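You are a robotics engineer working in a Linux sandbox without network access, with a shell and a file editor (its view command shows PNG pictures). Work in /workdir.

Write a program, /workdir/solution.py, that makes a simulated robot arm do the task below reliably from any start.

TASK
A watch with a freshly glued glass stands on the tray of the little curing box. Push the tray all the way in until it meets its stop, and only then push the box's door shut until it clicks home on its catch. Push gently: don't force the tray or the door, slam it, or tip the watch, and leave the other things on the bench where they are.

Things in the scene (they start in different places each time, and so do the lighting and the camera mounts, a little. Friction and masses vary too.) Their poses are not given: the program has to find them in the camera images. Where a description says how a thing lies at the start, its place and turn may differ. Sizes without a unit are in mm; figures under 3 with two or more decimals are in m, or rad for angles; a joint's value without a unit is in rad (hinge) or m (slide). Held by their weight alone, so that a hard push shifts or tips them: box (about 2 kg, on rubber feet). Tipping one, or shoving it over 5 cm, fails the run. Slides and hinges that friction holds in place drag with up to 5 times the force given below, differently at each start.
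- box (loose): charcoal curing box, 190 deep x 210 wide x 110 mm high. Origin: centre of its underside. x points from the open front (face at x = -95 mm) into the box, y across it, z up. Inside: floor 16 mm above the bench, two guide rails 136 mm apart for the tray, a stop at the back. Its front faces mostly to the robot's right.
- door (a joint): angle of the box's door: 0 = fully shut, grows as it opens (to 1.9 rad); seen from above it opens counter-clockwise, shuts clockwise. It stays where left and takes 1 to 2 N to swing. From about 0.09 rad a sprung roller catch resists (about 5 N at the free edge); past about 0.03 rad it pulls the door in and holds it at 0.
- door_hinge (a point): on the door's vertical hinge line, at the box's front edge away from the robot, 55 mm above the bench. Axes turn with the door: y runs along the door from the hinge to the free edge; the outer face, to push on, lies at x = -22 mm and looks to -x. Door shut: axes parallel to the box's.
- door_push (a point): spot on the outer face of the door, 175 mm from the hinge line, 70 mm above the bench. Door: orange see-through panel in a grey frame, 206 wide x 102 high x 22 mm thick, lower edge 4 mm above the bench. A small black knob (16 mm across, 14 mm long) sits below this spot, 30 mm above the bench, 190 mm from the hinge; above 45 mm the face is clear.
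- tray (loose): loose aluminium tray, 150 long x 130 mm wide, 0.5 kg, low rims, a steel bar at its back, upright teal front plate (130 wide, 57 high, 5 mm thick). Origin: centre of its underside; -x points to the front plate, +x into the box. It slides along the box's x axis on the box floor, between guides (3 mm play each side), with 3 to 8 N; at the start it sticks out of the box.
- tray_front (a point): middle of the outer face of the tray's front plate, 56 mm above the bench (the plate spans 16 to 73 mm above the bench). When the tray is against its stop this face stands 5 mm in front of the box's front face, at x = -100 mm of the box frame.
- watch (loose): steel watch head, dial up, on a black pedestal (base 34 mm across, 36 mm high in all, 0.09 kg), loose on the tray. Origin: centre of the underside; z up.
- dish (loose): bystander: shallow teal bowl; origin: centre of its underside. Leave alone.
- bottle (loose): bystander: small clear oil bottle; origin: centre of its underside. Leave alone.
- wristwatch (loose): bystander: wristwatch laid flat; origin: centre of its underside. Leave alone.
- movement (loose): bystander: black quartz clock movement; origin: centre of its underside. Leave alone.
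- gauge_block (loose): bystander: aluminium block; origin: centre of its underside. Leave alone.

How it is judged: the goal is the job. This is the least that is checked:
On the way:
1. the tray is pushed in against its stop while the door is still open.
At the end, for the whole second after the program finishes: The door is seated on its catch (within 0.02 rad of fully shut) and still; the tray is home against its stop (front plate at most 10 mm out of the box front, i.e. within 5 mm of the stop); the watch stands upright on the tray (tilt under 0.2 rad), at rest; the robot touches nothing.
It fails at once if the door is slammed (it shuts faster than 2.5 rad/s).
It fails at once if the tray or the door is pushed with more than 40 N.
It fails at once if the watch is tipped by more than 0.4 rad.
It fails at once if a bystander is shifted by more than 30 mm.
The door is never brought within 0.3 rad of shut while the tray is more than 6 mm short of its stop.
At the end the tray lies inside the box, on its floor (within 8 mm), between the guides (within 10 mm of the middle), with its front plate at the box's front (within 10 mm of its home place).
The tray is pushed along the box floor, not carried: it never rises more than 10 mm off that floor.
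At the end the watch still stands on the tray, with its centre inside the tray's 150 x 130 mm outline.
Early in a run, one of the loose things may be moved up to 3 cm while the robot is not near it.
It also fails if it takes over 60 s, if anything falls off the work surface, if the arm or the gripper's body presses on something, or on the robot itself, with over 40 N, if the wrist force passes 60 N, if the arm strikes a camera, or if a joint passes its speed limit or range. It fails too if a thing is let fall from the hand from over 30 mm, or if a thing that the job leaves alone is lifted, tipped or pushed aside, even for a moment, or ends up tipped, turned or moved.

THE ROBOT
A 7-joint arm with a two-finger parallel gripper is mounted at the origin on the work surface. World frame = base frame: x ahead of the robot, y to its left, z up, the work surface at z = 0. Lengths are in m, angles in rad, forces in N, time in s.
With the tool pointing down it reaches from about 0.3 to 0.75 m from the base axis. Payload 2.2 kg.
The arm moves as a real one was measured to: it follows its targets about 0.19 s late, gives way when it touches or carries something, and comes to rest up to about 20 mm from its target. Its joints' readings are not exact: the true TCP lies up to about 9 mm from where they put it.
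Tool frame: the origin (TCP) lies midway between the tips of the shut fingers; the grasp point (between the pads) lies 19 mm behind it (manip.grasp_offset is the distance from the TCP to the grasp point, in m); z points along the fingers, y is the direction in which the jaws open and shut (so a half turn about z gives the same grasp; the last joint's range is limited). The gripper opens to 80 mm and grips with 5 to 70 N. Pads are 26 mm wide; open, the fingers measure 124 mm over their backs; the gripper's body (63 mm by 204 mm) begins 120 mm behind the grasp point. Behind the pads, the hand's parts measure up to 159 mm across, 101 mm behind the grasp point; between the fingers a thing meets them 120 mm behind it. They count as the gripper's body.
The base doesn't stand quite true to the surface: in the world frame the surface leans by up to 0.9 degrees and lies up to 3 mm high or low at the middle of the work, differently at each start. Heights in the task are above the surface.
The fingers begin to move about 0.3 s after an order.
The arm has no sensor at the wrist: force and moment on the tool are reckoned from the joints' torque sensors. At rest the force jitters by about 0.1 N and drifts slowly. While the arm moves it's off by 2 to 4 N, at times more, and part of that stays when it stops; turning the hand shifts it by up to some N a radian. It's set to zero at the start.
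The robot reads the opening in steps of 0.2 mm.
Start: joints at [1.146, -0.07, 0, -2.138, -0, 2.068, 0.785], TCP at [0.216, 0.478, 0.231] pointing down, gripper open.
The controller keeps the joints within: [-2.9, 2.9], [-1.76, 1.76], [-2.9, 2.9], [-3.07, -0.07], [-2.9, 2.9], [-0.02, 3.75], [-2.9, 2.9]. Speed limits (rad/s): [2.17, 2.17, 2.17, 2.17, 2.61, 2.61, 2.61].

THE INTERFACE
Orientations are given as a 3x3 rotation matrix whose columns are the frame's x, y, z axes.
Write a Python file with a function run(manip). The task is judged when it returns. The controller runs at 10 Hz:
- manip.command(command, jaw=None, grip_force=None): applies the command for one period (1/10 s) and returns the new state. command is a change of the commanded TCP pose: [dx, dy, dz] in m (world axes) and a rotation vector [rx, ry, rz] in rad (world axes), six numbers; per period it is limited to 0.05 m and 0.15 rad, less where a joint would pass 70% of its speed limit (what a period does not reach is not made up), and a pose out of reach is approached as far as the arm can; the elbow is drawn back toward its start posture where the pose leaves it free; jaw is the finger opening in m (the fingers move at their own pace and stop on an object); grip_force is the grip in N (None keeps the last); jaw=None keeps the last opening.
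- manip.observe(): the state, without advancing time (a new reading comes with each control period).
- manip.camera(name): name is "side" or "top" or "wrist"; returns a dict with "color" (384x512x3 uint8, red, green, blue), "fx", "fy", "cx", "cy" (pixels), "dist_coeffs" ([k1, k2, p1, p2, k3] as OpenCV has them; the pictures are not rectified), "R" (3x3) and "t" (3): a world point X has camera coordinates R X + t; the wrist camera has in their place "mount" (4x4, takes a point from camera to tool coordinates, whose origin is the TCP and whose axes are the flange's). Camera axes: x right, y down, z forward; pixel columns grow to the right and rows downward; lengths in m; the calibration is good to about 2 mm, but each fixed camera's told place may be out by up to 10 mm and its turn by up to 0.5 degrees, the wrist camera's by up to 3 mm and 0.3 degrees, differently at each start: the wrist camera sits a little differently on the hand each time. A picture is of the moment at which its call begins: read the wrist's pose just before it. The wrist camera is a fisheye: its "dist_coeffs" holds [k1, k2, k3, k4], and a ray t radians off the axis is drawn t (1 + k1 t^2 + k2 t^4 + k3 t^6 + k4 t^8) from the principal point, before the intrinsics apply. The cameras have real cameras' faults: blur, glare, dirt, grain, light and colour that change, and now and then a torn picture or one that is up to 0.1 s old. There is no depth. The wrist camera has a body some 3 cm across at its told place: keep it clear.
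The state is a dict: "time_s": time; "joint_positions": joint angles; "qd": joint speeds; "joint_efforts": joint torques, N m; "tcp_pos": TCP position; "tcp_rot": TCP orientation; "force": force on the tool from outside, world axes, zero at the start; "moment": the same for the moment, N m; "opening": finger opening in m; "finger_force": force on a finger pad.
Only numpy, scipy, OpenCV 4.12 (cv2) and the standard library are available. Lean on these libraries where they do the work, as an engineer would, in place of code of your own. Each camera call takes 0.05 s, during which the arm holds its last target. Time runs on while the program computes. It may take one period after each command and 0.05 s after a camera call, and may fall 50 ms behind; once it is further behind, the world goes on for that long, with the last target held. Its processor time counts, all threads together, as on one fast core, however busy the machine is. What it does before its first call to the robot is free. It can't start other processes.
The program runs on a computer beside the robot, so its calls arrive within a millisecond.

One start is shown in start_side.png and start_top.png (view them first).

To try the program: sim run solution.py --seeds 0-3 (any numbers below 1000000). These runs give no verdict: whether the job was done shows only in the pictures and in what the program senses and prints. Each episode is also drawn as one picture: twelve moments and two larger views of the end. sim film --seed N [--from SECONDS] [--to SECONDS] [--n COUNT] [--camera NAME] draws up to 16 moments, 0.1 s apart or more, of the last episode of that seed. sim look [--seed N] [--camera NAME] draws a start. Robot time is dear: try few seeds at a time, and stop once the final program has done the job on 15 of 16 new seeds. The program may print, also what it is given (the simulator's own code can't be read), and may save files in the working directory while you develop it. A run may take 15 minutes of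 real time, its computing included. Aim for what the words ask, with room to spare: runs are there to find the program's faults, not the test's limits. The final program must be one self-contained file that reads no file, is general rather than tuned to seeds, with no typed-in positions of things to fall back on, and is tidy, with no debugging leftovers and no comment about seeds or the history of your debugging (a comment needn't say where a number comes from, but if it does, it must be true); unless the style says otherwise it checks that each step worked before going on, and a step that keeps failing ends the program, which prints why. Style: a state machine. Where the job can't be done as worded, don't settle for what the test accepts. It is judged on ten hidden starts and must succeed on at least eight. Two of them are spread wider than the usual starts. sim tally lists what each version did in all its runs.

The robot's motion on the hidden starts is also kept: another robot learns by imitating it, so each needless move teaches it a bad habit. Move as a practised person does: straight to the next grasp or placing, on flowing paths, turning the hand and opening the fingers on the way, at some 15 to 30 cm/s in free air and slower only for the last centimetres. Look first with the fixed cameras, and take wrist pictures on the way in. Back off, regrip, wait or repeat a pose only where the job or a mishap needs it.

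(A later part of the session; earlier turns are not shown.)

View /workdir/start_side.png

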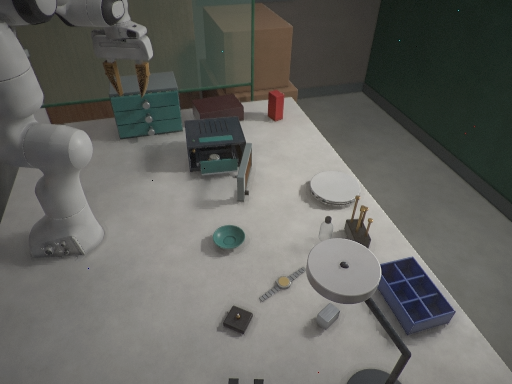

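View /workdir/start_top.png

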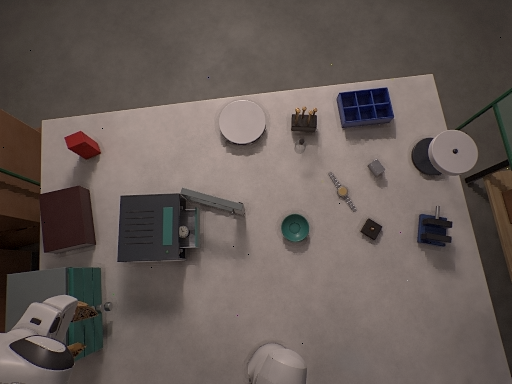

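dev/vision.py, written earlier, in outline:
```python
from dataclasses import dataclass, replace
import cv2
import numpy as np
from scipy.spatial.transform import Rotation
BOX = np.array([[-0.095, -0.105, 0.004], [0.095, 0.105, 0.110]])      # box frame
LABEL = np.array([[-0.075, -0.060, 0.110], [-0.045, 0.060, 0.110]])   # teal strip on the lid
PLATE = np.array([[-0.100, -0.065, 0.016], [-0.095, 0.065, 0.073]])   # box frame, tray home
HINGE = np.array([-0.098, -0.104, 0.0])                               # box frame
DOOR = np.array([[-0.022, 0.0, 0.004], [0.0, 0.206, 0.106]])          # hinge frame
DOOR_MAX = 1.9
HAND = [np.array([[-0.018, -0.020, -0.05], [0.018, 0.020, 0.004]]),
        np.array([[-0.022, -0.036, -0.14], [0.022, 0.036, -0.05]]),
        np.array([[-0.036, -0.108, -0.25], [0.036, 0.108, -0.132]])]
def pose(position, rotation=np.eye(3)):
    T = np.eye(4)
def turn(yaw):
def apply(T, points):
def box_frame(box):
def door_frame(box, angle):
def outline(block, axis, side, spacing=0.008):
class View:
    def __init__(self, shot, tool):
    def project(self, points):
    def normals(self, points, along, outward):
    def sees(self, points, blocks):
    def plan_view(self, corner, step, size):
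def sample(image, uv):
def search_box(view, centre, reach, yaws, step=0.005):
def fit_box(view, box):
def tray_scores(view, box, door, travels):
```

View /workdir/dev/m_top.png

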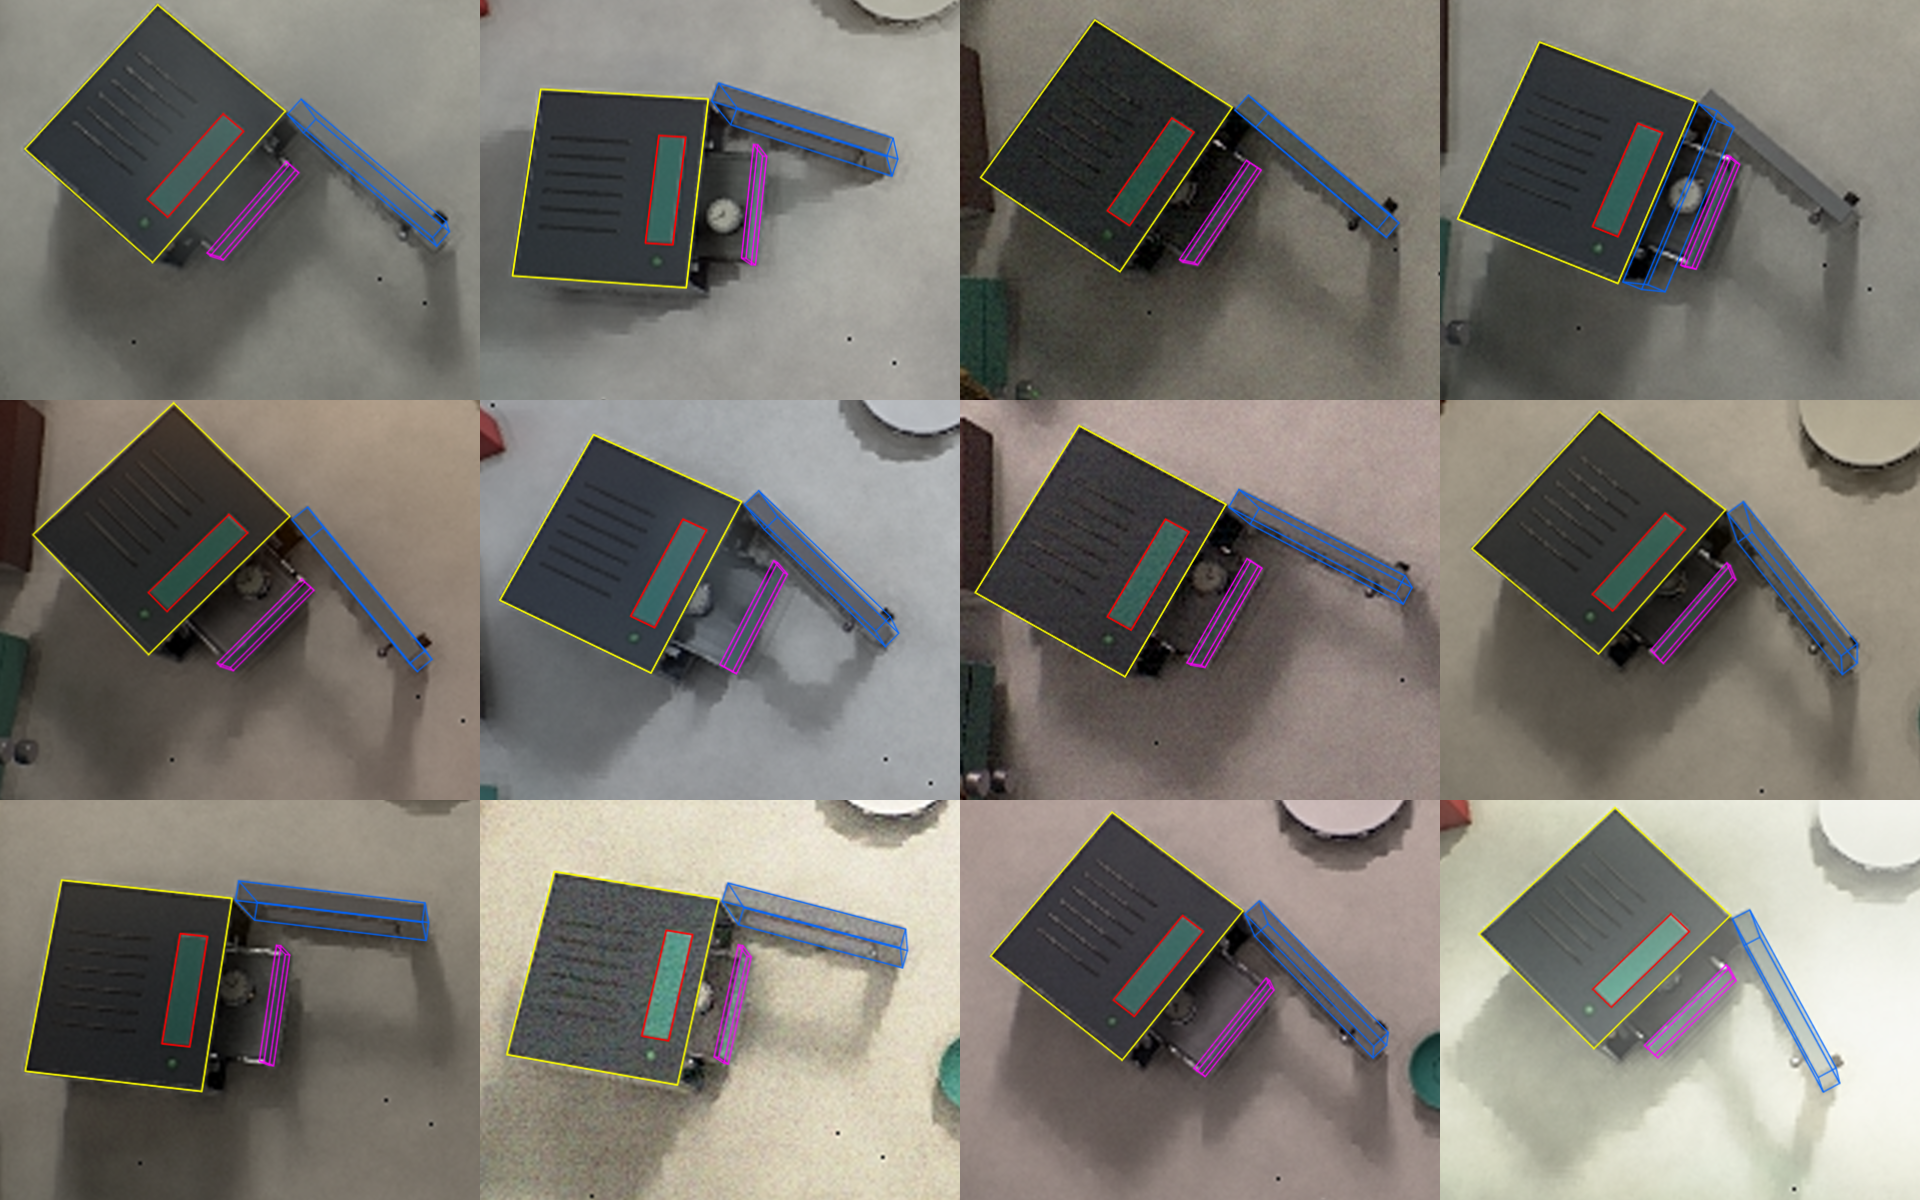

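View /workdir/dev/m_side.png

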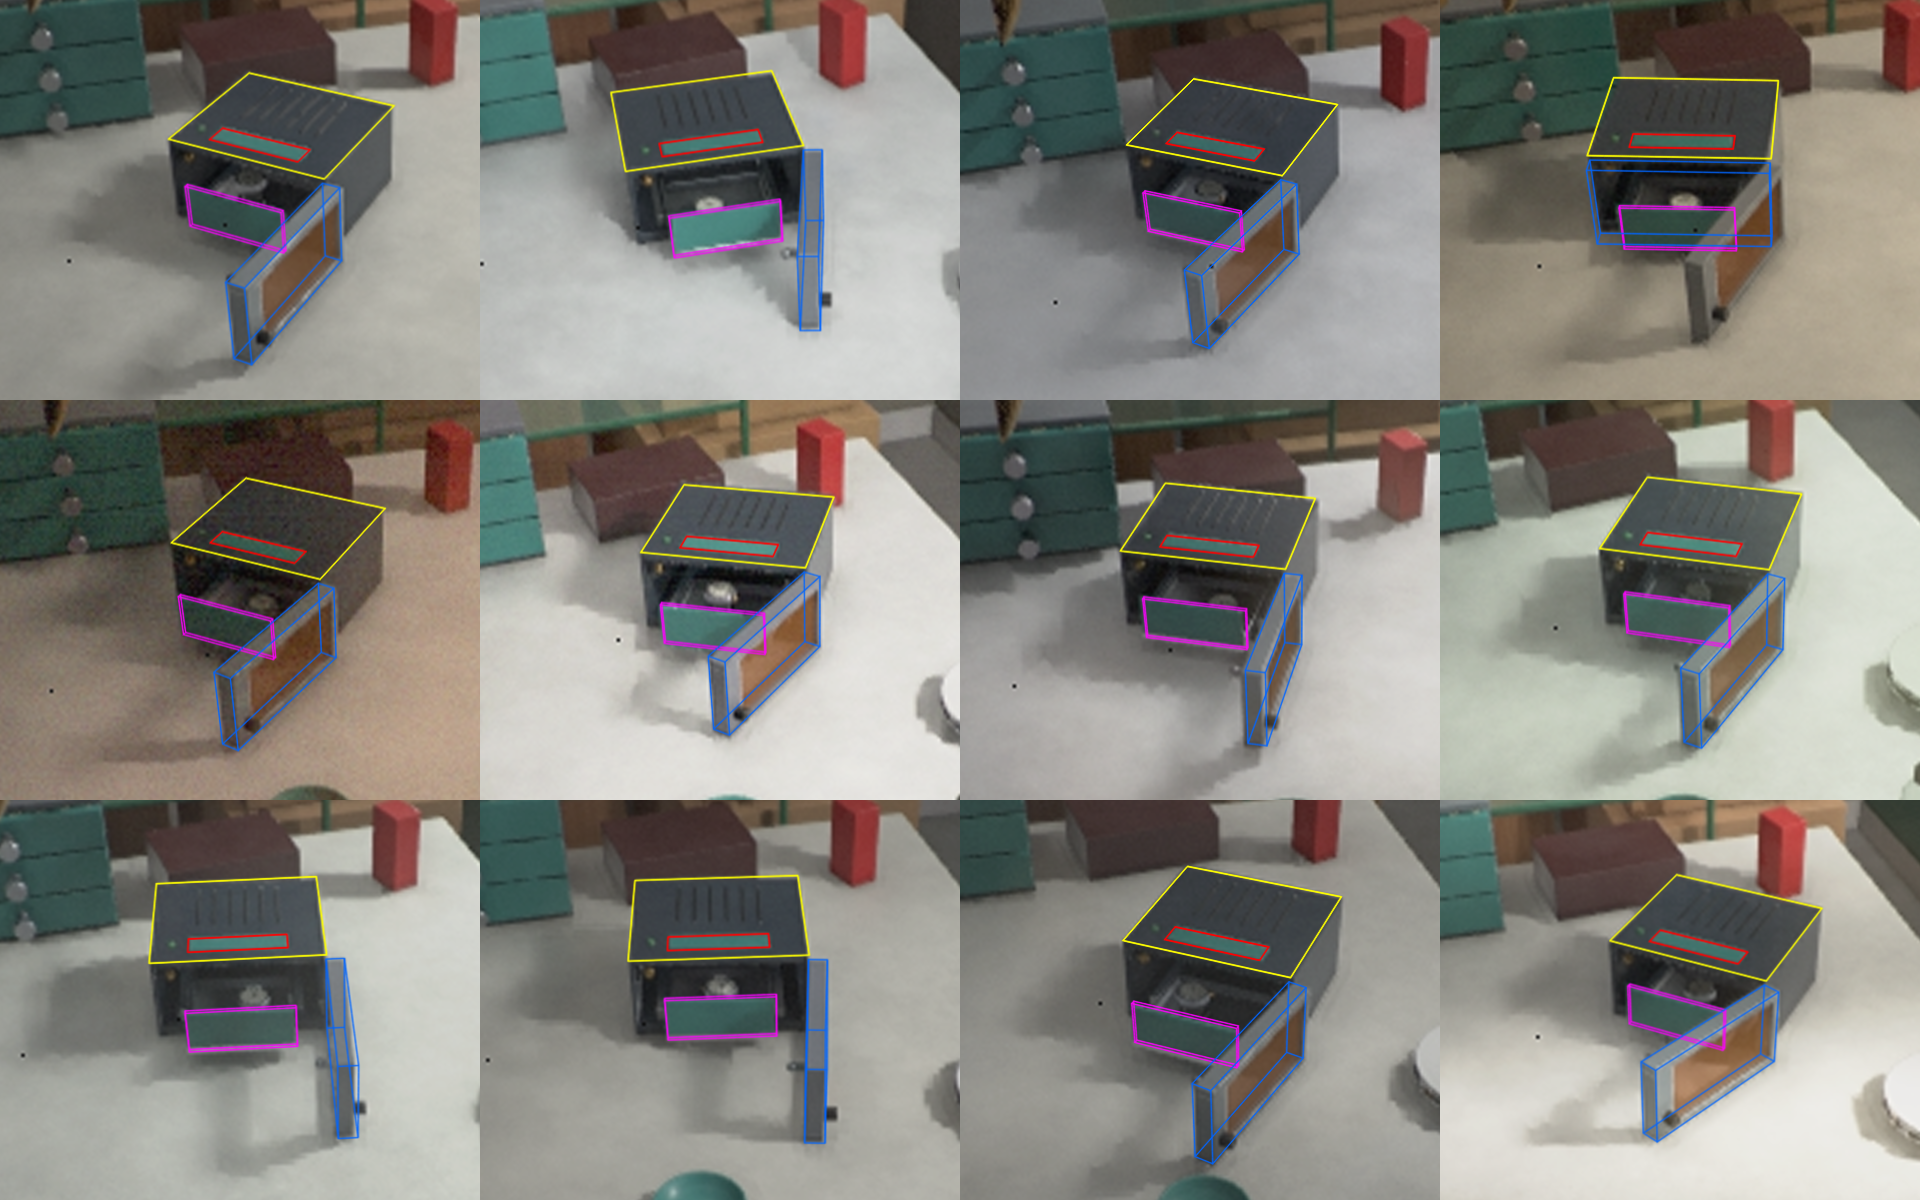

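```bash
cd /workdir; cat > dev/rec.py <<'E'

# ---- development recorder
import pickle as _p, os as _os
class _Rec:
    def __init__(s,m): s.m=m; s.log=[]; s.shots=[]; s.grasp_offset=m.grasp_offset
    def observe(s): return s.m.observe()
    def command(s,c,jaw=None,grip_force=None):
        st=s.m.command(c,jaw=jaw,grip_force=grip_force); s.log.append((np.array(c),st,dict(NOTE))); return st
    def camera(s,n):
        st=s.m.observe(); c=s.m.camera(n); s.shots.append((n,st,c,dict(NOTE))); return c
_run=run
def run(manip):
    r=_Rec(manip)
    try: _run(r)
    finally:
        for n in ('side','top','wrist'): r.camera(n)
        key='%d'%(abs(r.shots[-3][2]['t'][0])*1e6%1e5)
        _p.dump((r.log,r.shots),open(f'/workdir/data/r{key}.pkl','wb')); print('log',key)
E
cat > dev/e1.py <<'E'
NOTE={}
from scipy.interpolate import BPoly
def run(m):
    st=m.observe(); tool=lambda: pose(m.observe()['tcp_pos'],m.observe()['tcp_rot'])
    v=View(m.camera('top'),tool()); box=fit_box(v,search_box(v,[.5,.1,0],.4,np.radians(np.arange(15,166,7.5))))
    A=np.arange(.6,1.95,.02);E=np.arange(-.01,.13,.002)
    door=A[door_scores(v,box,A).argmax()]; ext=E[tray_scores(v,box,door,E).argmax()]
    print(box,door,ext)
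    S=dict(p=st['tcp_pos'].copy(),R=Rotation.from_matrix(st['tcp_rot']),box=box,bias=np.zeros(3),hist=[(0,st['tcp_pos'].copy())],seen=[])
    Rg=Rotation.from_matrix(turn(box[3])@np.diag([1,-1,-1.]))*Rotation.from_rotvec([0,np.radians(22),0])
    def send(p,R,gain=0):
        t=m.observe()['time_s']; S['hist'].append((t+.1,p))
        c=p+S['bias']; NOTE.update(ref=p,box=S['box'].copy(),door=door,ext=ext,Rref=R.as_matrix())
        s=m.command(np.r_[c-S['p'],(R*S['R'].inv()).as_rotvec()],jaw=0.0,grip_force=20); S['p']=c;S['R']=R
        T=[h[0] for h in S['hist']];P=np.array([h[1] for h in S['hist']])
        S['bias']=S['bias']+gain*(np.array([np.interp(s['time_s']-.19,T,P[:,k]) for k in range(3)])-s['tcp_pos'])
        return s
    def look():
        T=tool(); w=View(m.camera('wrist'),T); b=fit_box(w,search_box(w,S['box'],.04,[S['box'][3]]))
        if b is not None:
            S['seen'].append(b); S['box']=S['box']+.5*(np.median(S['seen'][-3:],0)-S['box'])
    def go(fn,v0,v1,vmax,R0=None,gain=.15,cam=True):
        u=0;U=np.linspace(0,1,80);t=m.observe()['time_s']-.1;vv=v0
        while u<1:
            if cam: look()
            P=BPoly(np.array(fn())[:,None],[0,1])(U);L=np.r_[0,np.cumsum(np.linalg.norm(np.diff(P,axis=0),axis=1))]
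            s=np.interp(u,U,L);dt=m.observe()['time_s']-t;t+=dt
            vv=min(vmax,vv+.5*dt,np.sqrt(v1**2+2*.3*max(0,L[-1]-s-vv*dt/2)));u=np.interp(s+vv*dt,L,U)
            k=min(1,u/.7);k=k*k*(3-2*k)
            send(np.array([np.interp(u,U,P[:,j]) for j in range(3)]),Rg if R0 is None else Rotation.from_rotvec((Rg*R0.inv()).as_rotvec()*k)*R0,gain)
    B=lambda *p: apply(box_frame(S['box']),p)
    xp=-.1-ext;p0=S['p'].copy();NOTE['ph']='appr'
    go(lambda:[p0,B(xp-.03,.17,.24),B(xp-.06,.05,.14),B(xp-.065,.015,.048),B(xp-.035,.005,.048)],0,.03,.25,S['R'])
    NOTE['ph']='push';x=xp-.035;f0=None
    for i in range(100):
        x+=.003; s=send(B(x,.005,.048),Rg); F=-s['force']@turn(S['box'][3])[:,0]
        if i==2:f0=F
        if i>2 and F-f0>16: break
    NOTE['ph']='hold'
    for i in range(5): send(B(x,.005,.048),Rg)
    for n in ('side','top','wrist'): m.camera(n)
    NOTE['ph']='over';p0=B(x,.005,.048)
    D=lambda a,*p: apply(door_frame(S['box'],a),p)
    go(lambda:[p0,B(-.17,.005,.06),B(-.17,0,.20),D(door,-.075,.17,.22),D(door,-.075,.17,.12),D(door,-.065,.17,.075)],0,.03,.25)
    NOTE['ph']='door';a=door
    for i in range(150):
        a-=(.05 if a>.25 else .013); s=send(D(a,-.036-.029*max(0,1-i/8),.17,.075),Rg); F=-s['force']@turn(S['box'][3]+a)[:,0];NOTE['a']=a
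        if i%4==0: m.camera('wrist')
        if (a<.2 and F>18) or a<-.15: break
    NOTE['ph']='hold'
    for i in range(5): send(D(a,-.036,.17,.075),Rg)
    for n in ('side','top','wrist'): m.camera(n)
    NOTE['ph']='back';p0=D(a,-.036,.17,.075)
    go(lambda:[p0,D(0,-.08,.17,.09)],0,.02,.15)
    for i in range(4): send(D(0,-.08,.17,.09),Rg)
E
cat dev/vision.py dev/e1.py dev/rec.py > dev/x.py; sim run dev/x.py --seeds 0-0
```

```text
seed 0: ran (24.51 s, 0.06 s of it while the program computed)
  peaks (forces smoothed over 0.04 s; joint_speed as a share of its limit): {'wrist_N': 19.48, 'joint_speed': 0.51}
  printed:
    [0.52743758 0.30029746 0.         0.8534701 ] 1.540000000000001 0.027999999999999997
    log 24956
seed 0 drawn, picture: /workdir/pics/film_25_0.png
1 run
```

View /workdir/pics/film_25_0.png

```bash
cd /workdir; cat > dev/lg.py <<'E'
import pickle,sys
from vision import *
np.set_printoptions(suppress=True,linewidth=200)
log,shots=pickle.load(open(f'data/r{sys.argv[1]}.pkl','rb'))
cum=np.array([0.216,0.4777,0.2278])
f=lambda v,k=1e3,w=6,p=1:' '.join('%*.*f'%(w,p,x*k) for x in v)
for c,s,n in log:
    cum=cum+c[:3]
    I=np.linalg.inv(box_frame(n['box']));R=I[:3,:3]
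    print('%5.2f %-6s'%(s['time_s'],n['ph'][:6]),'cmd',f(apply(I,cum),p=0,w=4),'| tcp',f(apply(I,s['tcp_pos'])),'| F',f(R@s['force'],1,5),'| box',f(n['box'],p=0,w=4),'| rot',f(Rotation.from_matrix(s['tcp_rot']@n['Rref'].T).as_rotvec(),p=0,w=4))
E
python3 dev/lg.py 24956
```

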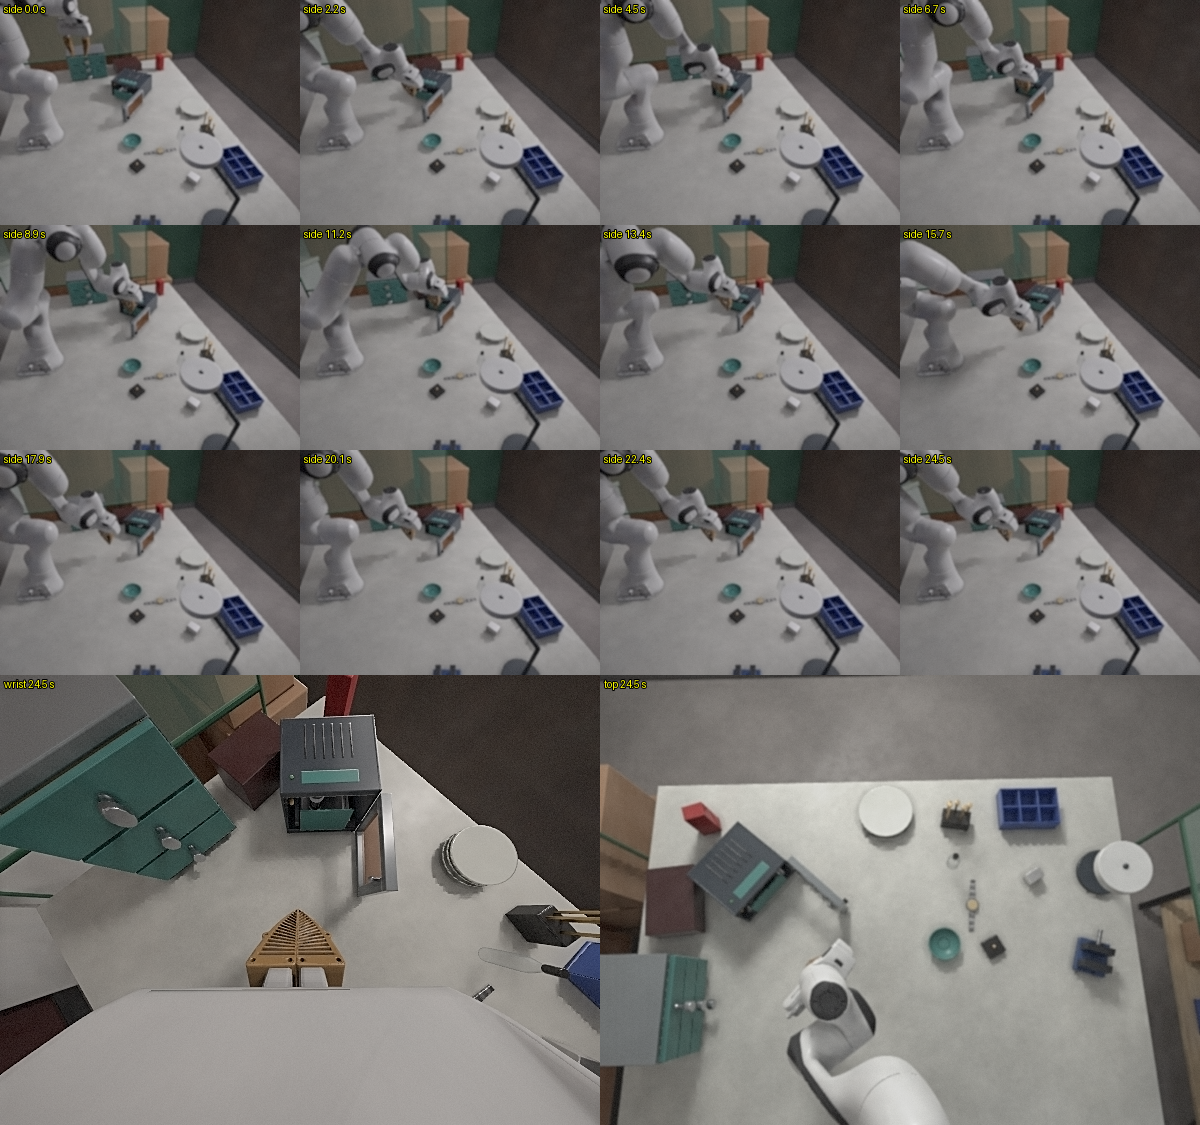

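```text
 0.26 appr   cmd  -74  340  224 | tcp  -68.8  350.3  222.8 | F  -0.0   0.2   0.0 | box  527  301    5  861 | rot   -0    0    0
 0.41 appr   cmd  -83  319  222 | tcp  -67.9  346.8  219.1 | F  -0.4   0.6   0.5 | box  526  302    8  865 | rot   -6    4   -2
 0.56 appr   cmd  -97  288  221 | tcp  -71.7  334.0  215.5 | F   0.0   1.7  -0.8 | box  526  302    9  866 | rot  -22   15   -4
 0.71 appr   cmd -114  252  218 | tcp  -81.7  307.5  215.1 | F   0.1   1.8  -0.8 | box  526  302    9  867 | rot  -42   33    3
 0.86 appr   cmd -130  217  212 | tcp  -94.8  270.7  215.8 | F  -0.1  -0.7   0.1 | box  526  302   10  867 | rot  -57   44   11
 1.01 appr   cmd -145  183  202 | tcp -110.5  231.8  213.0 | F   0.4  -0.0  -0.3 | box  526  302   10  867 | rot  -68   54   20
 1.16 appr   cmd -159  150  188 | tcp -126.7  194.9  204.8 | F  -0.5  -0.2   0.5 | box  525  302   11  867 | rot  -77   63   29
 1.31 appr   cmd -170  119  170 | tcp -142.1  160.3  191.3 | F  -0.5   0.7   0.7 | box  525  302   11  868 | rot  -83   70   37
 1.46 appr   cmd -180   89  148 | tcp -156.1  127.9  173.7 | F   0.0  -1.1   0.3 | box  524  301   12  868 | rot  -84   74   42
 1.61 appr   cmd -187   63  123 | tcp -168.3   98.2  153.1 | F   0.2  -0.7  -0.2 | box  524  300   13  869 | rot  -76   70   40
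 1.76 appr   cmd -190   40   98 | tcp -178.9   72.6  131.3 | F   0.3  -0.9  -0.9 | box  523  299   13  869 | rot  -46   54   24
 1.91 appr   cmd -189   24   76 | tcp -187.4   51.0  110.8 | F  -0.5  -1.2   0.1 | box  523  298   13  867 | rot   -6   23    0
 2.06 appr   cmd -184   12   59 | tcp -192.6   33.9   90.5 | F  -0.2  -1.2   0.1 | box  523  297   13  867 | rot   14   12  -11
 2.21 appr   cmd -175    5   48 | tcp -192.4   26.0   71.3 | F  -0.3   0.6   0.6 | box  522  296   12  867 | rot   26   15  -13
 2.36 appr   cmd -168    1   45 | tcp -187.4   20.9   58.1 | F  -0.3  -0.3  -0.4 | box  522  296   12  869 | rot   26   20  -12
 2.51 appr   cmd -163   -1   44 | tcp -179.2   15.7   51.8 | F  -0.3  -1.0   0.0 | box  521  296   12  871 | rot   22   20  -10
 2.61 push   cmd -158   -3   44 | tcp -174.3   12.6   49.8 | F   0.4  -1.3   0.8 | box  521  296   12  871 | rot   18   19  -10
 2.71 push   cmd -155   -3   44 | tcp -169.9   10.1   48.7 | F  -0.1  -1.1   0.3 | box  521  296   12  871 | rot   17   19   -9
 2.81 push   cmd -152   -3   44 | tcp -165.5    8.6   48.3 | F  -0.2  -0.8   0.6 | box  521  296   12  871 | rot   16   18   -9
 2.91 push   cmd -149   -3   44 | tcp -161.8    7.9   48.3 | F  -0.2  -1.3   0.9 | box  521  296   12  871 | rot   15   17   -9
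 3.01 push   cmd -146   -3   44 | tcp -158.5    7.7   48.3 | F   0.3  -0.7   0.8 | box  521  296   12  871 | rot   15   16   -9
 3.11 push   cmd -143   -3   44 | tcp -155.6    7.6   48.2 | F   1.1  -1.4   0.4 | box  521  296   12  871 | rot   15   16   -9
 3.21 push   cmd -140   -3   44 | tcp -152.6    7.4   48.1 | F   0.1  -1.5   0.5 | box  521  296   12  871 | rot   15   16   -9
 3.31 push   cmd -137   -3   44 | tcp -149.6    7.3   48.1 | F  -0.0  -1.1   0.8 | box  521  296   12  871 | rot   15   15   -9
 3.41 push   cmd -134   -3   44 | tcp -146.6    7.1   48.0 | F  -0.6  -0.4   1.1 | box  521  296   12  871 | rot   15   14   -9
 3.51 push   cmd -131   -3   44 | tcp -143.6    6.9   48.0 | F  -0.2   0.3   1.4 | box  521  296   12  871 | rot   15   13   -9
 3.61 push   cmd -128   -3   44 | tcp -140.5    6.7   48.0 | F  -0.5   0.2   0.5 | box  521  296   12  871 | rot   15   12  -10
 3.71 push   cmd -125   -3   44 | tcp -137.6    6.5   47.8 | F  -2.3   0.2   1.5 | box  521  296   12  871 | rot   15   11  -10
 3.81 push   cmd -122   -3   44 | tcp -136.0    6.2   46.9 | F  -2.7  -0.2   1.4 | box  521  296   12  871 | rot   13   12  -11
 3.91 push   cmd -119   -3   44 | tcp -133.9    5.8   46.2 | F  -2.0  -0.3   1.4 | box  521  296   12  871 | rot   11   12  -11
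 4.01 push   cmd -116   -3   44 | tcp -131.1    5.4   46.0 | F  -1.8   0.3   1.8 | box  521  296   12  871 | rot   11   11  -11
 4.11 push   cmd -113   -3   44 | tcp -128.0    5.1   46.1 | F  -1.5   0.3   1.9 | box  521  296   12  871 | rot   10   10  -11
 4.21 push   cmd -110   -3   44 | tcp -124.9    4.8   46.1 | F  -1.1   0.1   1.7 | box  521  296   12  871 | rot    9    8  -10
 4.31 push   cmd -107   -3   44 | tcp -121.8    4.4   46.1 | F  -1.3  -0.7   1.0 | box  521  296   12  871 | rot    8    6   -7
 4.41 push   cmd -104   -3   44 | tcp -118.8    4.1   46.0 | F  -1.9  -0.0   0.6 | box  521  296   12  871 | rot    8    5   -5
 4.51 push   cmd -101   -3   44 | tcp -115.9    3.8   45.9 | F  -2.0  -0.7   1.6 | box  521  296   12  871 | rot    8    4   -3
 4.61 push   cmd  -98   -3   44 | tcp -113.0    3.4   45.8 | F  -2.2   0.1   1.8 | box  521  296   12  871 | rot    8    2   -1
 4.71 push   cmd  -95   -3   44 | tcp -110.1    2.7   45.8 | F  -1.9  -0.0   2.3 | box  521  296   12  871 | rot    6   -1    6
 4.81 push   cmd  -92   -3   44 | tcp -108.6    2.4   45.0 | F  -5.7   0.7   3.4 | box  521  296   12  871 | rot    2   -1    9
 4.91 push   cmd  -89   -3   44 | tcp -108.5    2.0   43.4 | F  -6.0   0.6   3.3 | box  521  296   12  871 | rot   -3    1   10
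 5.01 push   cmd  -86   -3   44 | tcp -108.2    1.7   42.0 | F  -7.6   1.1   3.4 | box  521  296   12  871 | rot   -7    2   10
 5.11 push   cmd  -83   -3   44 | tcp -107.9    1.4   40.7 | F  -9.2   1.3   4.7 | box  521  296   12  871 | rot  -12    4   10
 5.21 push   cmd  -80   -3   44 | tcp -107.6    1.4   39.4 | F -11.1   1.5   5.6 | box  521  296   12  871 | rot  -17    5    9
 5.31 push   cmd  -77   -3   44 | tcp -107.4    1.2   38.2 | F -12.0   1.1   6.0 | box  521  296   12  871 | rot  -21    7    9
 5.41 push   cmd  -74   -3   44 | tcp -107.3    0.9   37.1 | F -13.1   1.5   6.8 | box  521  296   12  871 | rot  -26   10    9
 5.51 push   cmd  -71   -3   44 | tcp -106.5    0.5   36.5 | F -12.8   1.3   6.0 | box  521  296   12  871 | rot  -31   11    8
 5.61 push   cmd  -68   -3   44 | tcp -104.2    0.2   36.9 | F -10.7   0.9   2.8 | box  521  296   12  871 | rot  -34   10    8
 5.71 push   cmd  -65   -3   44 | tcp -102.0    0.1   37.2 | F -10.1  -0.6   0.4 | box  521  296   12  871 | rot  -37   10    8
 5.81 push   cmd  -62   -3   44 | tcp -100.0   -0.0   37.2 | F  -9.8   0.4   0.7 | box  521  296   12  871 | rot  -39   11    8
 5.91 push   cmd  -59   -3   44 | tcp  -97.7   -0.2   37.2 | F -10.0  -0.2   0.8 | box  521  296   12  871 | rot  -41   11    7
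 6.01 push   cmd  -56   -3   44 | tcp  -95.0   -0.2   37.3 | F  -9.4  -0.3   0.1 | box  521  296   12  871 | rot  -41   11    7
 6.11 push   cmd  -53   -3   44 | tcp  -92.2   -0.3   37.4 | F  -9.1   0.1  -0.4 | box  521  296   12  871 | rot  -41   12    7
 6.21 push   cmd  -50   -3   44 | tcp  -89.2   -0.3   37.4 | F  -9.1  -0.9  -0.4 | box  521  296   12  871 | rot  -40   12    7
 6.31 push   cmd  -47   -3   44 | tcp  -86.2   -0.2   37.5 | F  -8.9  -0.4  -0.5 | box  521  296   12  871 | rot  -39   13    7
 6.41 push   cmd  -44   -3   44 | tcp  -83.2   -0.2   37.5 | F  -8.9  -0.9  -0.1 | box  521  296   12  871 | rot  -38   13    7
 6.51 push   cmd  -41   -3   44 | tcp  -80.2   -0.1   37.6 | F  -9.4  -0.4   0.3 | box  521  296   12  871 | rot  -38   14    7
 6.61 push   cmd  -38   -3   44 | tcp  -77.2   -0.0   37.6 | F  -9.2  -0.4  -0.0 | box  521  296   12  871 | rot  -37   14    7
 6.71 push   cmd  -35   -3   44 | tcp  -74.2    0.1   37.7 | F  -8.6  -0.1  -0.2 | box  521  296   12  871 | rot  -37   14    8
 6.81 push   cmd  -32   -3   44 | tcp  -71.2    0.2   37.7 | F  -9.4   0.4  -0.4 | box  521  296   12  871 | rot  -37   15    8
 6.91 push   cmd  -29   -3   44 | tcp  -68.2    0.3   37.7 | F  -9.0   0.6   0.1 | box  521  296   12  871 | rot  -36   15    8
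 7.01 push   cmd  -26   -3   44 | tcp  -65.3    0.4   37.8 | F  -9.6   0.3  -0.5 | box  521  296   12  871 | rot  -36   16    8
 7.11 push   cmd  -23   -3   44 | tcp  -62.3    0.5   37.8 | F  -9.4   0.7  -0.2 | box  521  296   12  871 | rot  -36   16    8
 7.21 push   cmd  -20   -3   44 | tcp  -59.3    0.5   37.8 | F  -8.9   0.3  -0.2 | box  521  296   12  871 | rot  -36   16    8
 7.31 push   cmd  -17   -3   44 | tcp  -56.3    0.6   37.9 | F  -9.1  -0.8  -0.5 | box  521  296   12  871 | rot  -36   17    8
 7.41 push   cmd  -14   -3   44 | tcp  -53.3    0.7   37.9 | F  -9.4  -0.8  -0.4 | box  521  296   12  871 | rot  -35   17    9
 7.51 push   cmd  -11   -3   44 | tcp  -50.3    0.8   37.9 | F  -8.7  -1.0  -0.4 | box  521  296   12  871 | rot  -35   17    9
 7.61 push   cmd   -8   -3   44 | tcp  -47.3    0.9   37.9 | F  -8.4  -0.9  -0.4 | box  521  296   12  871 | rot  -35   18    9
 7.71 push   cmd   -5   -3   44 | tcp  -44.3    0.9   37.9 | F  -8.2  -0.8  -0.6 | box  521  296   12  871 | rot  -35   18    9
 7.81 push   cmd   -2   -3   44 | tcp  -41.3    1.0   38.0 | F  -8.1  -0.9  -0.6 | box  521  296   12  871 | rot  -35   18    9
 7.91 push   cmd    1   -3   44 | tcp  -38.3    1.1   38.0 | F  -8.1  -1.1  -0.1 | box  521  296   12  871 | rot  -35   18    9
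 8.01 push   cmd    4   -3   44 | tcp  -35.3    1.1   38.0 | F  -8.9  -0.7   0.2 | box  521  296   12  871 | rot  -35   19    9
 8.11 push   cmd    7   -3   44 | tcp  -32.3    1.2   38.0 | F  -8.2  -0.9   0.1 | box  521  296   12  871 | rot  -35   19   10
 8.21 push   cmd   10   -3   44 | tcp  -29.3    1.2   38.0 | F  -9.1  -0.6   0.7 | box  521  296   12  871 | rot  -35   19   10
 8.31 push   cmd   13   -3   44 | tcp  -26.3    1.3   38.1 | F  -9.7  -0.1   1.1 | box  521  296   12  871 | rot  -35   19   10
 8.41 push   cmd   16   -3   44 | tcp  -23.3    1.3   38.1 | F  -9.9  -0.1   0.9 | box  521  296   12  871 | rot  -35   19   10
 8.51 push   cmd   19   -3   44 | tcp  -20.3    1.3   38.1 | F  -9.1  -0.5   0.6 | box  521  296   12  871 | rot  -36   19   10
 8.61 push   cmd   22   -3   44 | tcp  -17.3    1.3   38.1 | F  -9.7  -0.5   0.4 | box  521  296   12  871 | rot  -36   20   10
 8.71 push   cmd   25   -3   44 | tcp  -14.3    1.3   38.1 | F  -9.8  -0.1   0.8 | box  521  296   12  871 | rot  -36   19   10
 8.81 push   cmd   28   -3   44 | tcp  -11.3    1.2   38.0 | F  -9.6  -0.1   0.8 | box  521  296   12  871 | rot  -36   19   11
 8.91 push   cmd   31   -3   44 | tcp   -8.3    1.0   38.0 | F  -9.7   0.0   1.2 | box  521  296   12  871 | rot  -37   19   11
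 9.01 push   cmd   34   -3   44 | tcp   -5.3    0.8   38.0 | F -10.8   0.4   1.7 | box  521  296   12  871 | rot  -37   18   11
 9.11 push   cmd   37   -3   44 | tcp   -2.3    0.4   38.0 | F -11.3   0.4   1.4 | box  521  296   12  871 | rot  -38   17   11
 9.21 push   cmd   40   -3   44 | tcp    0.7    0.1   37.9 | F -11.0   0.5   2.5 | box  521  296   12  871 | rot  -39   16   11
 9.31 push   cmd   43   -3   44 | tcp    3.7   -0.3   38.0 | F -10.8   0.3   2.8 | box  521  296   12  871 | rot  -39   15   11
 9.41 push   cmd   46   -3   44 | tcp    6.6   -0.6   38.0 | F -10.3   0.4   2.0 | box  521  296   12  871 | rot  -40   15   11
 9.51 push   cmd   49   -3   44 | tcp    9.6   -0.9   38.0 | F -10.2  -0.4   1.4 | box  521  296   12  871 | rot  -41   15   11
 9.61 push   cmd   52   -3   44 | tcp   12.6   -1.1   38.0 | F -10.9  -0.2   2.0 | box  521  296   12  871 | rot  -41   14   11
 9.71 push   cmd   55   -3   44 | tcp   15.7   -1.3   38.0 | F -11.3  -0.6   1.8 | box  521  296   12  871 | rot  -42   14   11
 9.81 push   cmd   58   -3   44 | tcp   18.8   -1.4   38.0 | F -11.1  -1.1   2.4 | box  521  296   12  871 | rot  -42   14   11
 9.91 push   cmd   61   -3   44 | tcp   21.9   -1.6   38.0 | F -11.0  -0.9   3.1 | box  521  296   12  871 | rot  -43   14   11
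10.01 push   cmd   64   -3   44 | tcp   25.0   -1.7   38.0 | F -11.7  -0.7   2.5 | box  521  296   12  871 | rot  -43   14   11
10.11 push   cmd   67   -3   44 | tcp   28.1   -1.7   38.1 | F -10.5   0.1   3.2 | box  521  296   12  871 | rot  -43   14   11
10.21 push   cmd   70   -3   44 | tcp   31.3   -1.8   38.1 | F -10.4  -0.6   2.3 | box  521  296   12  871 | rot  -44   14   11
10.31 push   cmd   73   -3   44 | tcp   34.4   -1.8   38.1 | F -10.5  -1.2   2.4 | box  521  296   12  871 | rot  -44   14   11
10.41 push   cmd   76   -3   44 | tcp   37.5   -1.8   38.1 | F -10.2  -0.5   2.4 | box  521  296   12  871 | rot  -44   13   11
10.51 push   cmd   79   -3   44 | tcp   40.5   -1.9   38.1 | F  -9.7   0.0   2.2 | box  521  296   12  871 | rot  -44   13   12
10.61 push   cmd   82   -3   44 | tcp   43.6   -1.9   38.1 | F  -9.9  -0.5   2.4 | box  521  296   12  871 | rot  -44   14   12
10.71 push   cmd   85   -3   44 | tcp   46.7   -1.9   38.1 | F -10.1  -0.6   2.7 | box  521  296   12  871 | rot  -44   14   12
10.81 push   cmd   88   -3   44 | tcp   49.7   -1.9   38.1 | F -10.1  -0.2   2.9 | box  521  296   12  871 | rot  -44   14   12
10.91 push   cmd   91   -3   44 | tcp   52.7   -1.9   38.1 | F  -9.7  -0.1   2.6 | box  521  296   12  871 | rot  -44   14   12
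11.01 push   cmd   94   -3   44 | tcp   55.7   -2.0   38.2 | F  -9.7  -0.3   1.5 | box  521  296   12  871 | rot  -44   14   13
11.11 push   cmd   97   -3   44 | tcp   58.7   -2.0   38.2 | F -10.6  -0.1   1.3 | box  521  296   12  871 | rot  -43   14   13
11.21 push   cmd  100   -3   44 | tcp   61.6   -2.1   38.2 | F -10.6  -0.0   1.2 | box  521  296   12  871 | rot  -43   15   13
11.31 push   cmd  103   -3   44 | tcp   63.2   -2.3   37.7 | F -18.2   1.4   7.5 | box  521  296   12  871 | rot  -47   17   13
11.41 hold   cmd  103   -3   44 | tcp   63.1   -2.3   38.1 | F -16.1   1.1   3.9 | box  521  296   12  871 | rot  -56   18   12
11.51 hold   cmd  103   -3   44 | tcp   63.2   -2.3   37.9 | F -17.9   1.2   6.2 | box  521  296   12  871 | rot  -62   19   12
11.61 hold   cmd  103   -3   44 | tcp   63.3   -2.4   38.0 | F -17.9   1.2   6.4 | box  521  296   12  871 | rot  -66   18   12
11.71 hold   cmd  103   -3   44 | tcp   63.3   -2.4   38.0 | F -18.1   0.8   6.9 | box  521  296   12  871 | rot  -70   17   11
11.81 hold   cmd  103   -3   44 | tcp   63.3   -2.4   38.0 | F -17.8   0.6   6.5 | box  521  296   12  871 | rot  -73   16   11
12.11 over   cmd   91   -3   44 | tcp   63.3   -2.4   37.9 | F -18.1   0.9   6.7 | box  521  296   12  871 | rot  -73   17   11
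12.26 over   cmd   74   -2   48 | tcp   62.8   -2.5   38.1 | F -11.3   1.0   2.2 | box  521  296   12  871 | rot  -69   17   11
12.41 over   cmd   45   -1   54 | tcp   61.5   -2.2   40.4 | F  -2.0   0.2  -1.7 | box  521  296   12  871 | rot  -54   16   10
12.56 over   cmd   10   -1   63 | tcp   56.4    1.1   49.2 | F   1.9  -0.2   0.3 | box  521  296   12  871 | rot  -13   14    9
12.71 over   cmd  -28   -3   74 | tcp   35.6    1.7   60.7 | F   1.4  -0.7   1.0 | box  521  296   12  871 | rot   19   17   -4
12.86 over   cmd  -67   -7   88 | tcp    6.3   -2.3   73.4 | F  -0.3  -1.3   1.6 | box  521  296   12  871 | rot   28    9  -10
13.01 over   cmd -105  -14  104 | tcp  -22.1   -5.4   83.9 | F   0.8  -1.4   1.8 | box  521  296   12  871 | rot   25    6  -13
13.16 over   cmd -142  -26  122 | tcp  -46.0   -7.7   93.3 | F   0.7  -0.4   1.0 | box  521  296   12  871 | rot   24    4  -13
13.31 over   cmd -178  -43  141 | tcp  -68.0  -13.2  102.1 | F  -0.5   0.1   1.1 | box  521  296   12  871 | rot   23   -3  -14
13.46 over   cmd -213  -66  158 | tcp  -94.2  -25.6  108.7 | F   0.3   1.3   1.0 | box  521  296   12  871 | rot    1   -4  -20
13.61 over   cmd -246  -95  171 | tcp -123.2  -44.0  117.3 | F   0.8  -0.1   1.1 | box  521  296   12  871 | rot  -20    2  -23
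13.76 over   cmd -278 -127  176 | tcp -155.3  -71.2  129.5 | F   1.2  -0.2   0.4 | box  521  296   12  871 | rot  -24    8  -26
13.91 over   cmd -304 -156  166 | tcp -189.2 -102.7  138.9 | F  -0.3  -0.5   2.2 | box  521  296   12  871 | rot  -13    8  -27
14.06 over   cmd -320 -172  146 | tcp -219.9 -129.6  138.6 | F  -0.3  -0.1   1.8 | box  521  296   12  871 | rot    0    2  -26
14.21 over   cmd -328 -178  127 | tcp -244.3 -145.7  124.0 | F  -1.0  -1.3   0.8 | box  521  296   12  871 | rot    5   11  -21
14.36 over   cmd -332 -179  112 | tcp -256.2 -152.4  107.4 | F  -0.2  -1.1   0.8 | box  521  296   12  871 | rot   18   19  -17
14.51 over   cmd -334 -180  103 | tcp -260.7 -154.9   93.1 | F  -0.6  -1.0   1.5 | box  521  296   12  871 | rot   30   17  -15
14.66 over   cmd -335 -181   99 | tcp -261.8 -154.3   82.2 | F   0.1  -0.8  -0.1 | box  521  296   12  871 | rot   32   18  -12
14.76 door   cmd -339 -174   99 | tcp -261.8 -154.1   78.0 | F   0.3  -0.9  -0.0 | box  521  296   12  871 | rot   32   18  -11
14.91 door   cmd -341 -161   99 | tcp -262.3 -151.6   75.1 | F   0.1  -1.6   0.9 | box  521  296   12  871 | rot   30   19   -8
15.01 door   cmd -342 -149   99 | tcp -262.2 -146.6   73.7 | F   0.3  -1.3   0.7 | box  521  296   12  871 | rot   30   20   -8
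15.11 door   cmd -342 -136   99 | tcp -262.0 -137.2   74.3 | F  -0.5  -1.1   1.6 | box  521  296   12  871 | rot   32   19   -6
15.21 door   cmd -342 -124   99 | tcp -262.3 -125.3   75.4 | F  -0.6  -1.3   2.2 | box  521  296   12  871 | rot   33   18   -6
15.36 door   cmd -340 -112   99 | tcp -263.2 -106.9   75.7 | F  -0.2  -0.7   0.7 | box  521  296   12  871 | rot   31   18   -3
15.46 door   cmd -338 -100   99 | tcp -263.8  -97.1   74.9 | F  -0.4  -0.6   0.7 | box  521  296   12  871 | rot   28   19   -0
15.56 door   cmd -335  -88   99 | tcp -263.0  -86.5   74.9 | F  -0.7  -1.8   0.8 | box  521  296   12  871 | rot   26   17    6
15.66 door   cmd -332  -76   99 | tcp -261.4  -75.0   74.8 | F   1.3  -1.8   0.2 | box  521  296   12  871 | rot   23   14   17
15.81 door   cmd -329  -68   99 | tcp -258.3  -57.9   74.1 | F   0.2   0.1   0.6 | box  521  296   12  871 | rot   19   13   26
15.91 door   cmd -326  -59   99 | tcp -256.7  -49.6   73.3 | F   0.1   0.8   0.9 | box  521  296   12  871 | rot   17   14   28
16.01 door   cmd -323  -51   99 | tcp -254.5  -42.2   73.2 | F   0.4   0.1   1.4 | box  521  296   12  871 | rot   17   15   27
16.11 door   cmd -319  -44   99 | tcp -251.6  -34.3   73.4 | F  -0.1  -0.2   1.1 | box  521  296   12  871 | rot   18   15   27
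16.26 door   cmd -315  -36   99 | tcp -246.7  -22.7   73.6 | F  -0.1   0.0   1.9 | box  521  296   12  871 | rot   19   16   26
16.36 door   cmd -311  -29   99 | tcp -244.1  -16.8   73.5 | F  -1.0  -0.0   1.6 | box  521  296   12  871 | rot   19   16   26
16.46 door   cmd -306  -21   99 | tcp -240.9  -10.8   73.8 | F   0.2  -1.1   1.0 | box  521  296   12  871 | rot   19   15   24
16.56 door   cmd -300  -14   99 | tcp -237.4   -4.4   74.2 | F   0.6  -1.1   0.8 | box  521  296   12  871 | rot   19   14   22
16.71 door   cmd -295   -8   99 | tcp -232.6    4.3   74.2 | F   0.4   0.4   0.6 | box  521  296   12  871 | rot   16   12   20
16.81 door   cmd -289   -1   99 | tcp -229.7    8.8   74.0 | F  -0.1  -0.7  -0.2 | box  521  296   12  871 | rot   15   11   19
16.91 door   cmd -283    5   99 | tcp -225.2   14.0   74.4 | F  -0.5  -1.9   0.9 | box  521  296   12  871 | rot   15    9   19
17.01 door   cmd -276   10   99 | tcp -219.4   20.3   74.8 | F  -1.0  -1.9   1.4 | box  521  296   12  871 | rot   17    9   18
17.16 door   cmd -269   16   99 | tcp -211.0   30.8   74.3 | F  -0.1  -0.3   1.2 | box  521  296   12  871 | rot   18   10   20
17.26 door   cmd -262   21   99 | tcp -206.9   36.4   73.4 | F  -0.6  -1.0   0.5 | box  521  296   12  871 | rot   19   12   20
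17.36 door   cmd -255   26   99 | tcp -202.1   42.3   72.8 | F  -0.9  -1.0   0.7 | box  521  296   12  871 | rot   22   14   20
17.46 door   cmd -248   30   99 | tcp -196.1   47.8   72.8 | F  -2.1  -1.1   0.7 | box  521  296   12  871 | rot   24   15   20
17.61 door   cmd -240   34   99 | tcp -186.1   54.4   72.9 | F  -0.8   0.3  -0.6 | box  521  296   12  871 | rot   24   16   20
17.71 door   cmd -238   35   99 | tcp -180.5   57.2   72.7 | F  -0.4   0.3   0.3 | box  521  296   12  871 | rot   22   16   20
17.81 door   cmd -236   36   99 | tcp -175.6   59.3   72.4 | F   0.3   0.8   0.8 | box  521  296   12  871 | rot   20   16   21
17.91 door   cmd -234   37   99 | tcp -172.4   60.3   71.9 | F   0.3   0.2   0.3 | box  521  296   12  871 | rot   17   16   21
18.06 door   cmd -232   38   99 | tcp -169.4   61.0   71.6 | F   0.7  -0.6   1.5 | box  521  296   12  871 | rot   14   15   21
18.16 door   cmd -229   39   99 | tcp -167.9   61.4   71.6 | F   0.7  -0.7   1.2 | box  521  296   12  871 | rot   13   15   21
18.26 door   cmd -227   39   99 | tcp -166.2   62.2   71.8 | F  -0.2  -0.5   1.0 | box  521  296   12  871 | rot   13   15   21
18.36 door   cmd -225   40   99 | tcp -164.1   63.2   72.0 | F  -0.6  -1.2   0.8 | box  521  296   12  871 | rot   14   15   21
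18.51 door   cmd -223   41   99 | tcp -161.0   64.8   72.2 | F  -0.3  -1.3   1.8 | box  521  296   12  871 | rot   13   14   22
18.61 door   cmd -221   42   99 | tcp -159.3   65.5   72.2 | F  -0.5  -1.2   1.4 | box  521  296   12  871 | rot   12   14   22
18.71 door   cmd -219   42   99 | tcp -157.4   66.3   72.3 | F  -0.4  -0.6   1.2 | box  521  296   12  871 | rot   12   14   22
18.81 door   cmd -217   43   99 | tcp -155.3   67.2   72.4 | F  -0.1  -0.6   0.9 | box  521  296   12  871 | rot   12   14   22
18.96 door   cmd -215   44   99 | tcp -152.1   68.5   72.5 | F  -0.2  -1.9   0.9 | box  521  296   12  871 | rot   12   14   22
19.06 door   cmd -212   44   99 | tcp -150.4   69.1   72.5 | F  -0.4  -2.0   0.7 | box  521  296   12  871 | rot   11   14   21
19.16 door   cmd -210   45   99 | tcp -148.5   69.8   72.5 | F   0.0  -1.4   0.9 | box  521  296   12  871 | rot   12   15   19
19.26 door   cmd -208   46   99 | tcp -146.3   70.5   72.6 | F   0.4  -0.9   0.8 | box  521  296   12  871 | rot   12   16   17
19.41 door   cmd -206   46   99 | tcp -143.1   71.7   72.6 | F  -0.3  -0.5   0.3 | box  521  296   12  871 | rot   13   17   14
19.51 door   cmd -204   47   99 | tcp -141.4   72.2   72.5 | F   0.0  -0.8   0.6 | box  521  296   12  871 | rot   13   18   11
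19.61 door   cmd -201   47   99 | tcp -139.4   72.8   72.5 | F   1.1  -0.8   1.1 | box  521  296   12  871 | rot   14   19    7
19.71 door   cmd -199   48   99 | tcp -137.2   73.6   72.5 | F   0.5  -0.6   1.8 | box  521  296   12  871 | rot   15   21    3
19.86 door   cmd -197   48   99 | tcp -133.9   74.8   72.5 | F   0.3  -0.5   1.4 | box  521  296   12  871 | rot   16   22   -2
19.96 door   cmd -195   48   99 | tcp -132.0   75.3   72.4 | F   0.2  -0.4   1.6 | box  521  296   12  871 | rot   16   23   -6
20.06 door   cmd -193   49   99 | tcp -130.1   75.8   72.4 | F   0.7  -0.4   1.6 | box  521  296   12  871 | rot   17   25   -9
20.16 door   cmd -190   49   99 | tcp -127.9   76.2   72.4 | F   0.8  -0.4   1.5 | box  521  296   12  871 | rot   18   25  -10
20.31 door   cmd -188   50   99 | tcp -124.8   76.7   72.4 | F   0.1  -0.4   1.1 | box  521  296   12  871 | rot   18   25  -10
20.41 door   cmd -186   50   99 | tcp -123.1   76.9   72.3 | F  -0.2  -0.8   1.1 | box  521  296   12  871 | rot   17   25  -11
20.51 door   cmd -184   50   99 | tcp -121.2   77.2   72.3 | F   0.4  -1.6   0.7 | box  521  296   12  871 | rot   18   26  -11
20.61 door   cmd -181   50   99 | tcp -119.1   77.5   72.3 | F   0.5  -1.4   0.9 | box  521  296   12  871 | rot   18   26  -11
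20.76 door   cmd -179   51   99 | tcp -115.9   77.9   72.3 | F   0.6  -1.1   1.4 | box  521  296   12  871 | rot   18   26  -10
20.86 door   cmd -177   51   99 | tcp -114.1   78.1   72.2 | F   0.1  -1.1   1.4 | box  521  296   12  871 | rot   18   26  -10
20.96 door   cmd -175   51   99 | tcp -112.2   78.2   72.2 | F   0.2  -0.8   1.0 | box  521  296   12  871 | rot   19   26  -11
21.06 door   cmd -172   51   99 | tcp -110.1   78.4   72.2 | F  -0.3  -0.5   1.0 | box  521  296   12  871 | rot   19   27  -11
21.21 hold   cmd -172   51   99 | tcp -106.9   78.7   72.2 | F   0.1  -0.2   1.8 | box  521  296   12  871 | rot   19   27  -10
21.31 hold   cmd -172   51   99 | tcp -105.8   78.4   72.0 | F   0.2   0.4   1.5 | box  521  296   12  871 | rot   18   26  -10
21.41 hold   cmd -172   51   99 | tcp -105.7   77.3   71.5 | F   0.6   0.1   2.1 | box  521  296   12  871 | rot   17   26  -11
21.51 hold   cmd -172   51   99 | tcp -106.0   76.3   71.2 | F   0.8   0.2   1.3 | box  521  296   12  871 | rot   17   26  -11
21.61 hold   cmd -172   51   99 | tcp -105.9   76.5   71.1 | F   0.7  -0.0   1.0 | box  521  296   12  871 | rot   18   27  -11
21.91 back   cmd -183   50  101 | tcp -104.8   78.7   71.0 | F   1.1  -0.2   1.0 | box  521  296   12  871 | rot   19   27   -8
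22.06 back   cmd -206   48  107 | tcp -105.7   76.3   73.2 | F   1.5   0.5   1.5 | box  521  296   12  871 | rot   15   19   -8
22.21 back   cmd -227   46  111 | tcp -118.1   68.7   72.1 | F   1.4   0.1   0.2 | box  521  296   12  871 | rot   -7    6    5
22.36 back   cmd -241   45  115 | tcp -137.8   62.5   72.3 | F   0.9  -0.1   1.5 | box  521  296   12  871 | rot  -14    3    6
22.51 back   cmd -249   46  118 | tcp -155.0   60.9   76.6 | F   0.5  -0.6   0.8 | box  521  296   12  871 | rot   -7    5    7
22.66 back   cmd -253   46  120 | tcp -165.5   62.5   82.5 | F  -0.6  -1.0   0.7 | box  521  296   12  871 | rot    4    6    9
22.76 back   cmd -254   47  121 | tcp -169.5   64.3   85.8 | F   0.4  -0.7   0.6 | box  521  296   12  871 | rot    9    6   10
22.86 back   cmd -254   47  121 | tcp -172.1   66.1   88.2 | F   1.0  -0.2   1.0 | box  521  296   12  871 | rot   13    6   11
22.96 back   cmd -254   47  121 | tcp -173.4   67.4   89.7 | F   0.6  -0.5   1.1 | box  521  296   12  871 | rot   16    5   12
23.06 back   cmd -254   47  121 | tcp -173.7   68.1   90.4 | F  -0.1  -1.0   1.4 | box  521  296   12  871 | rot   18    5   12
```

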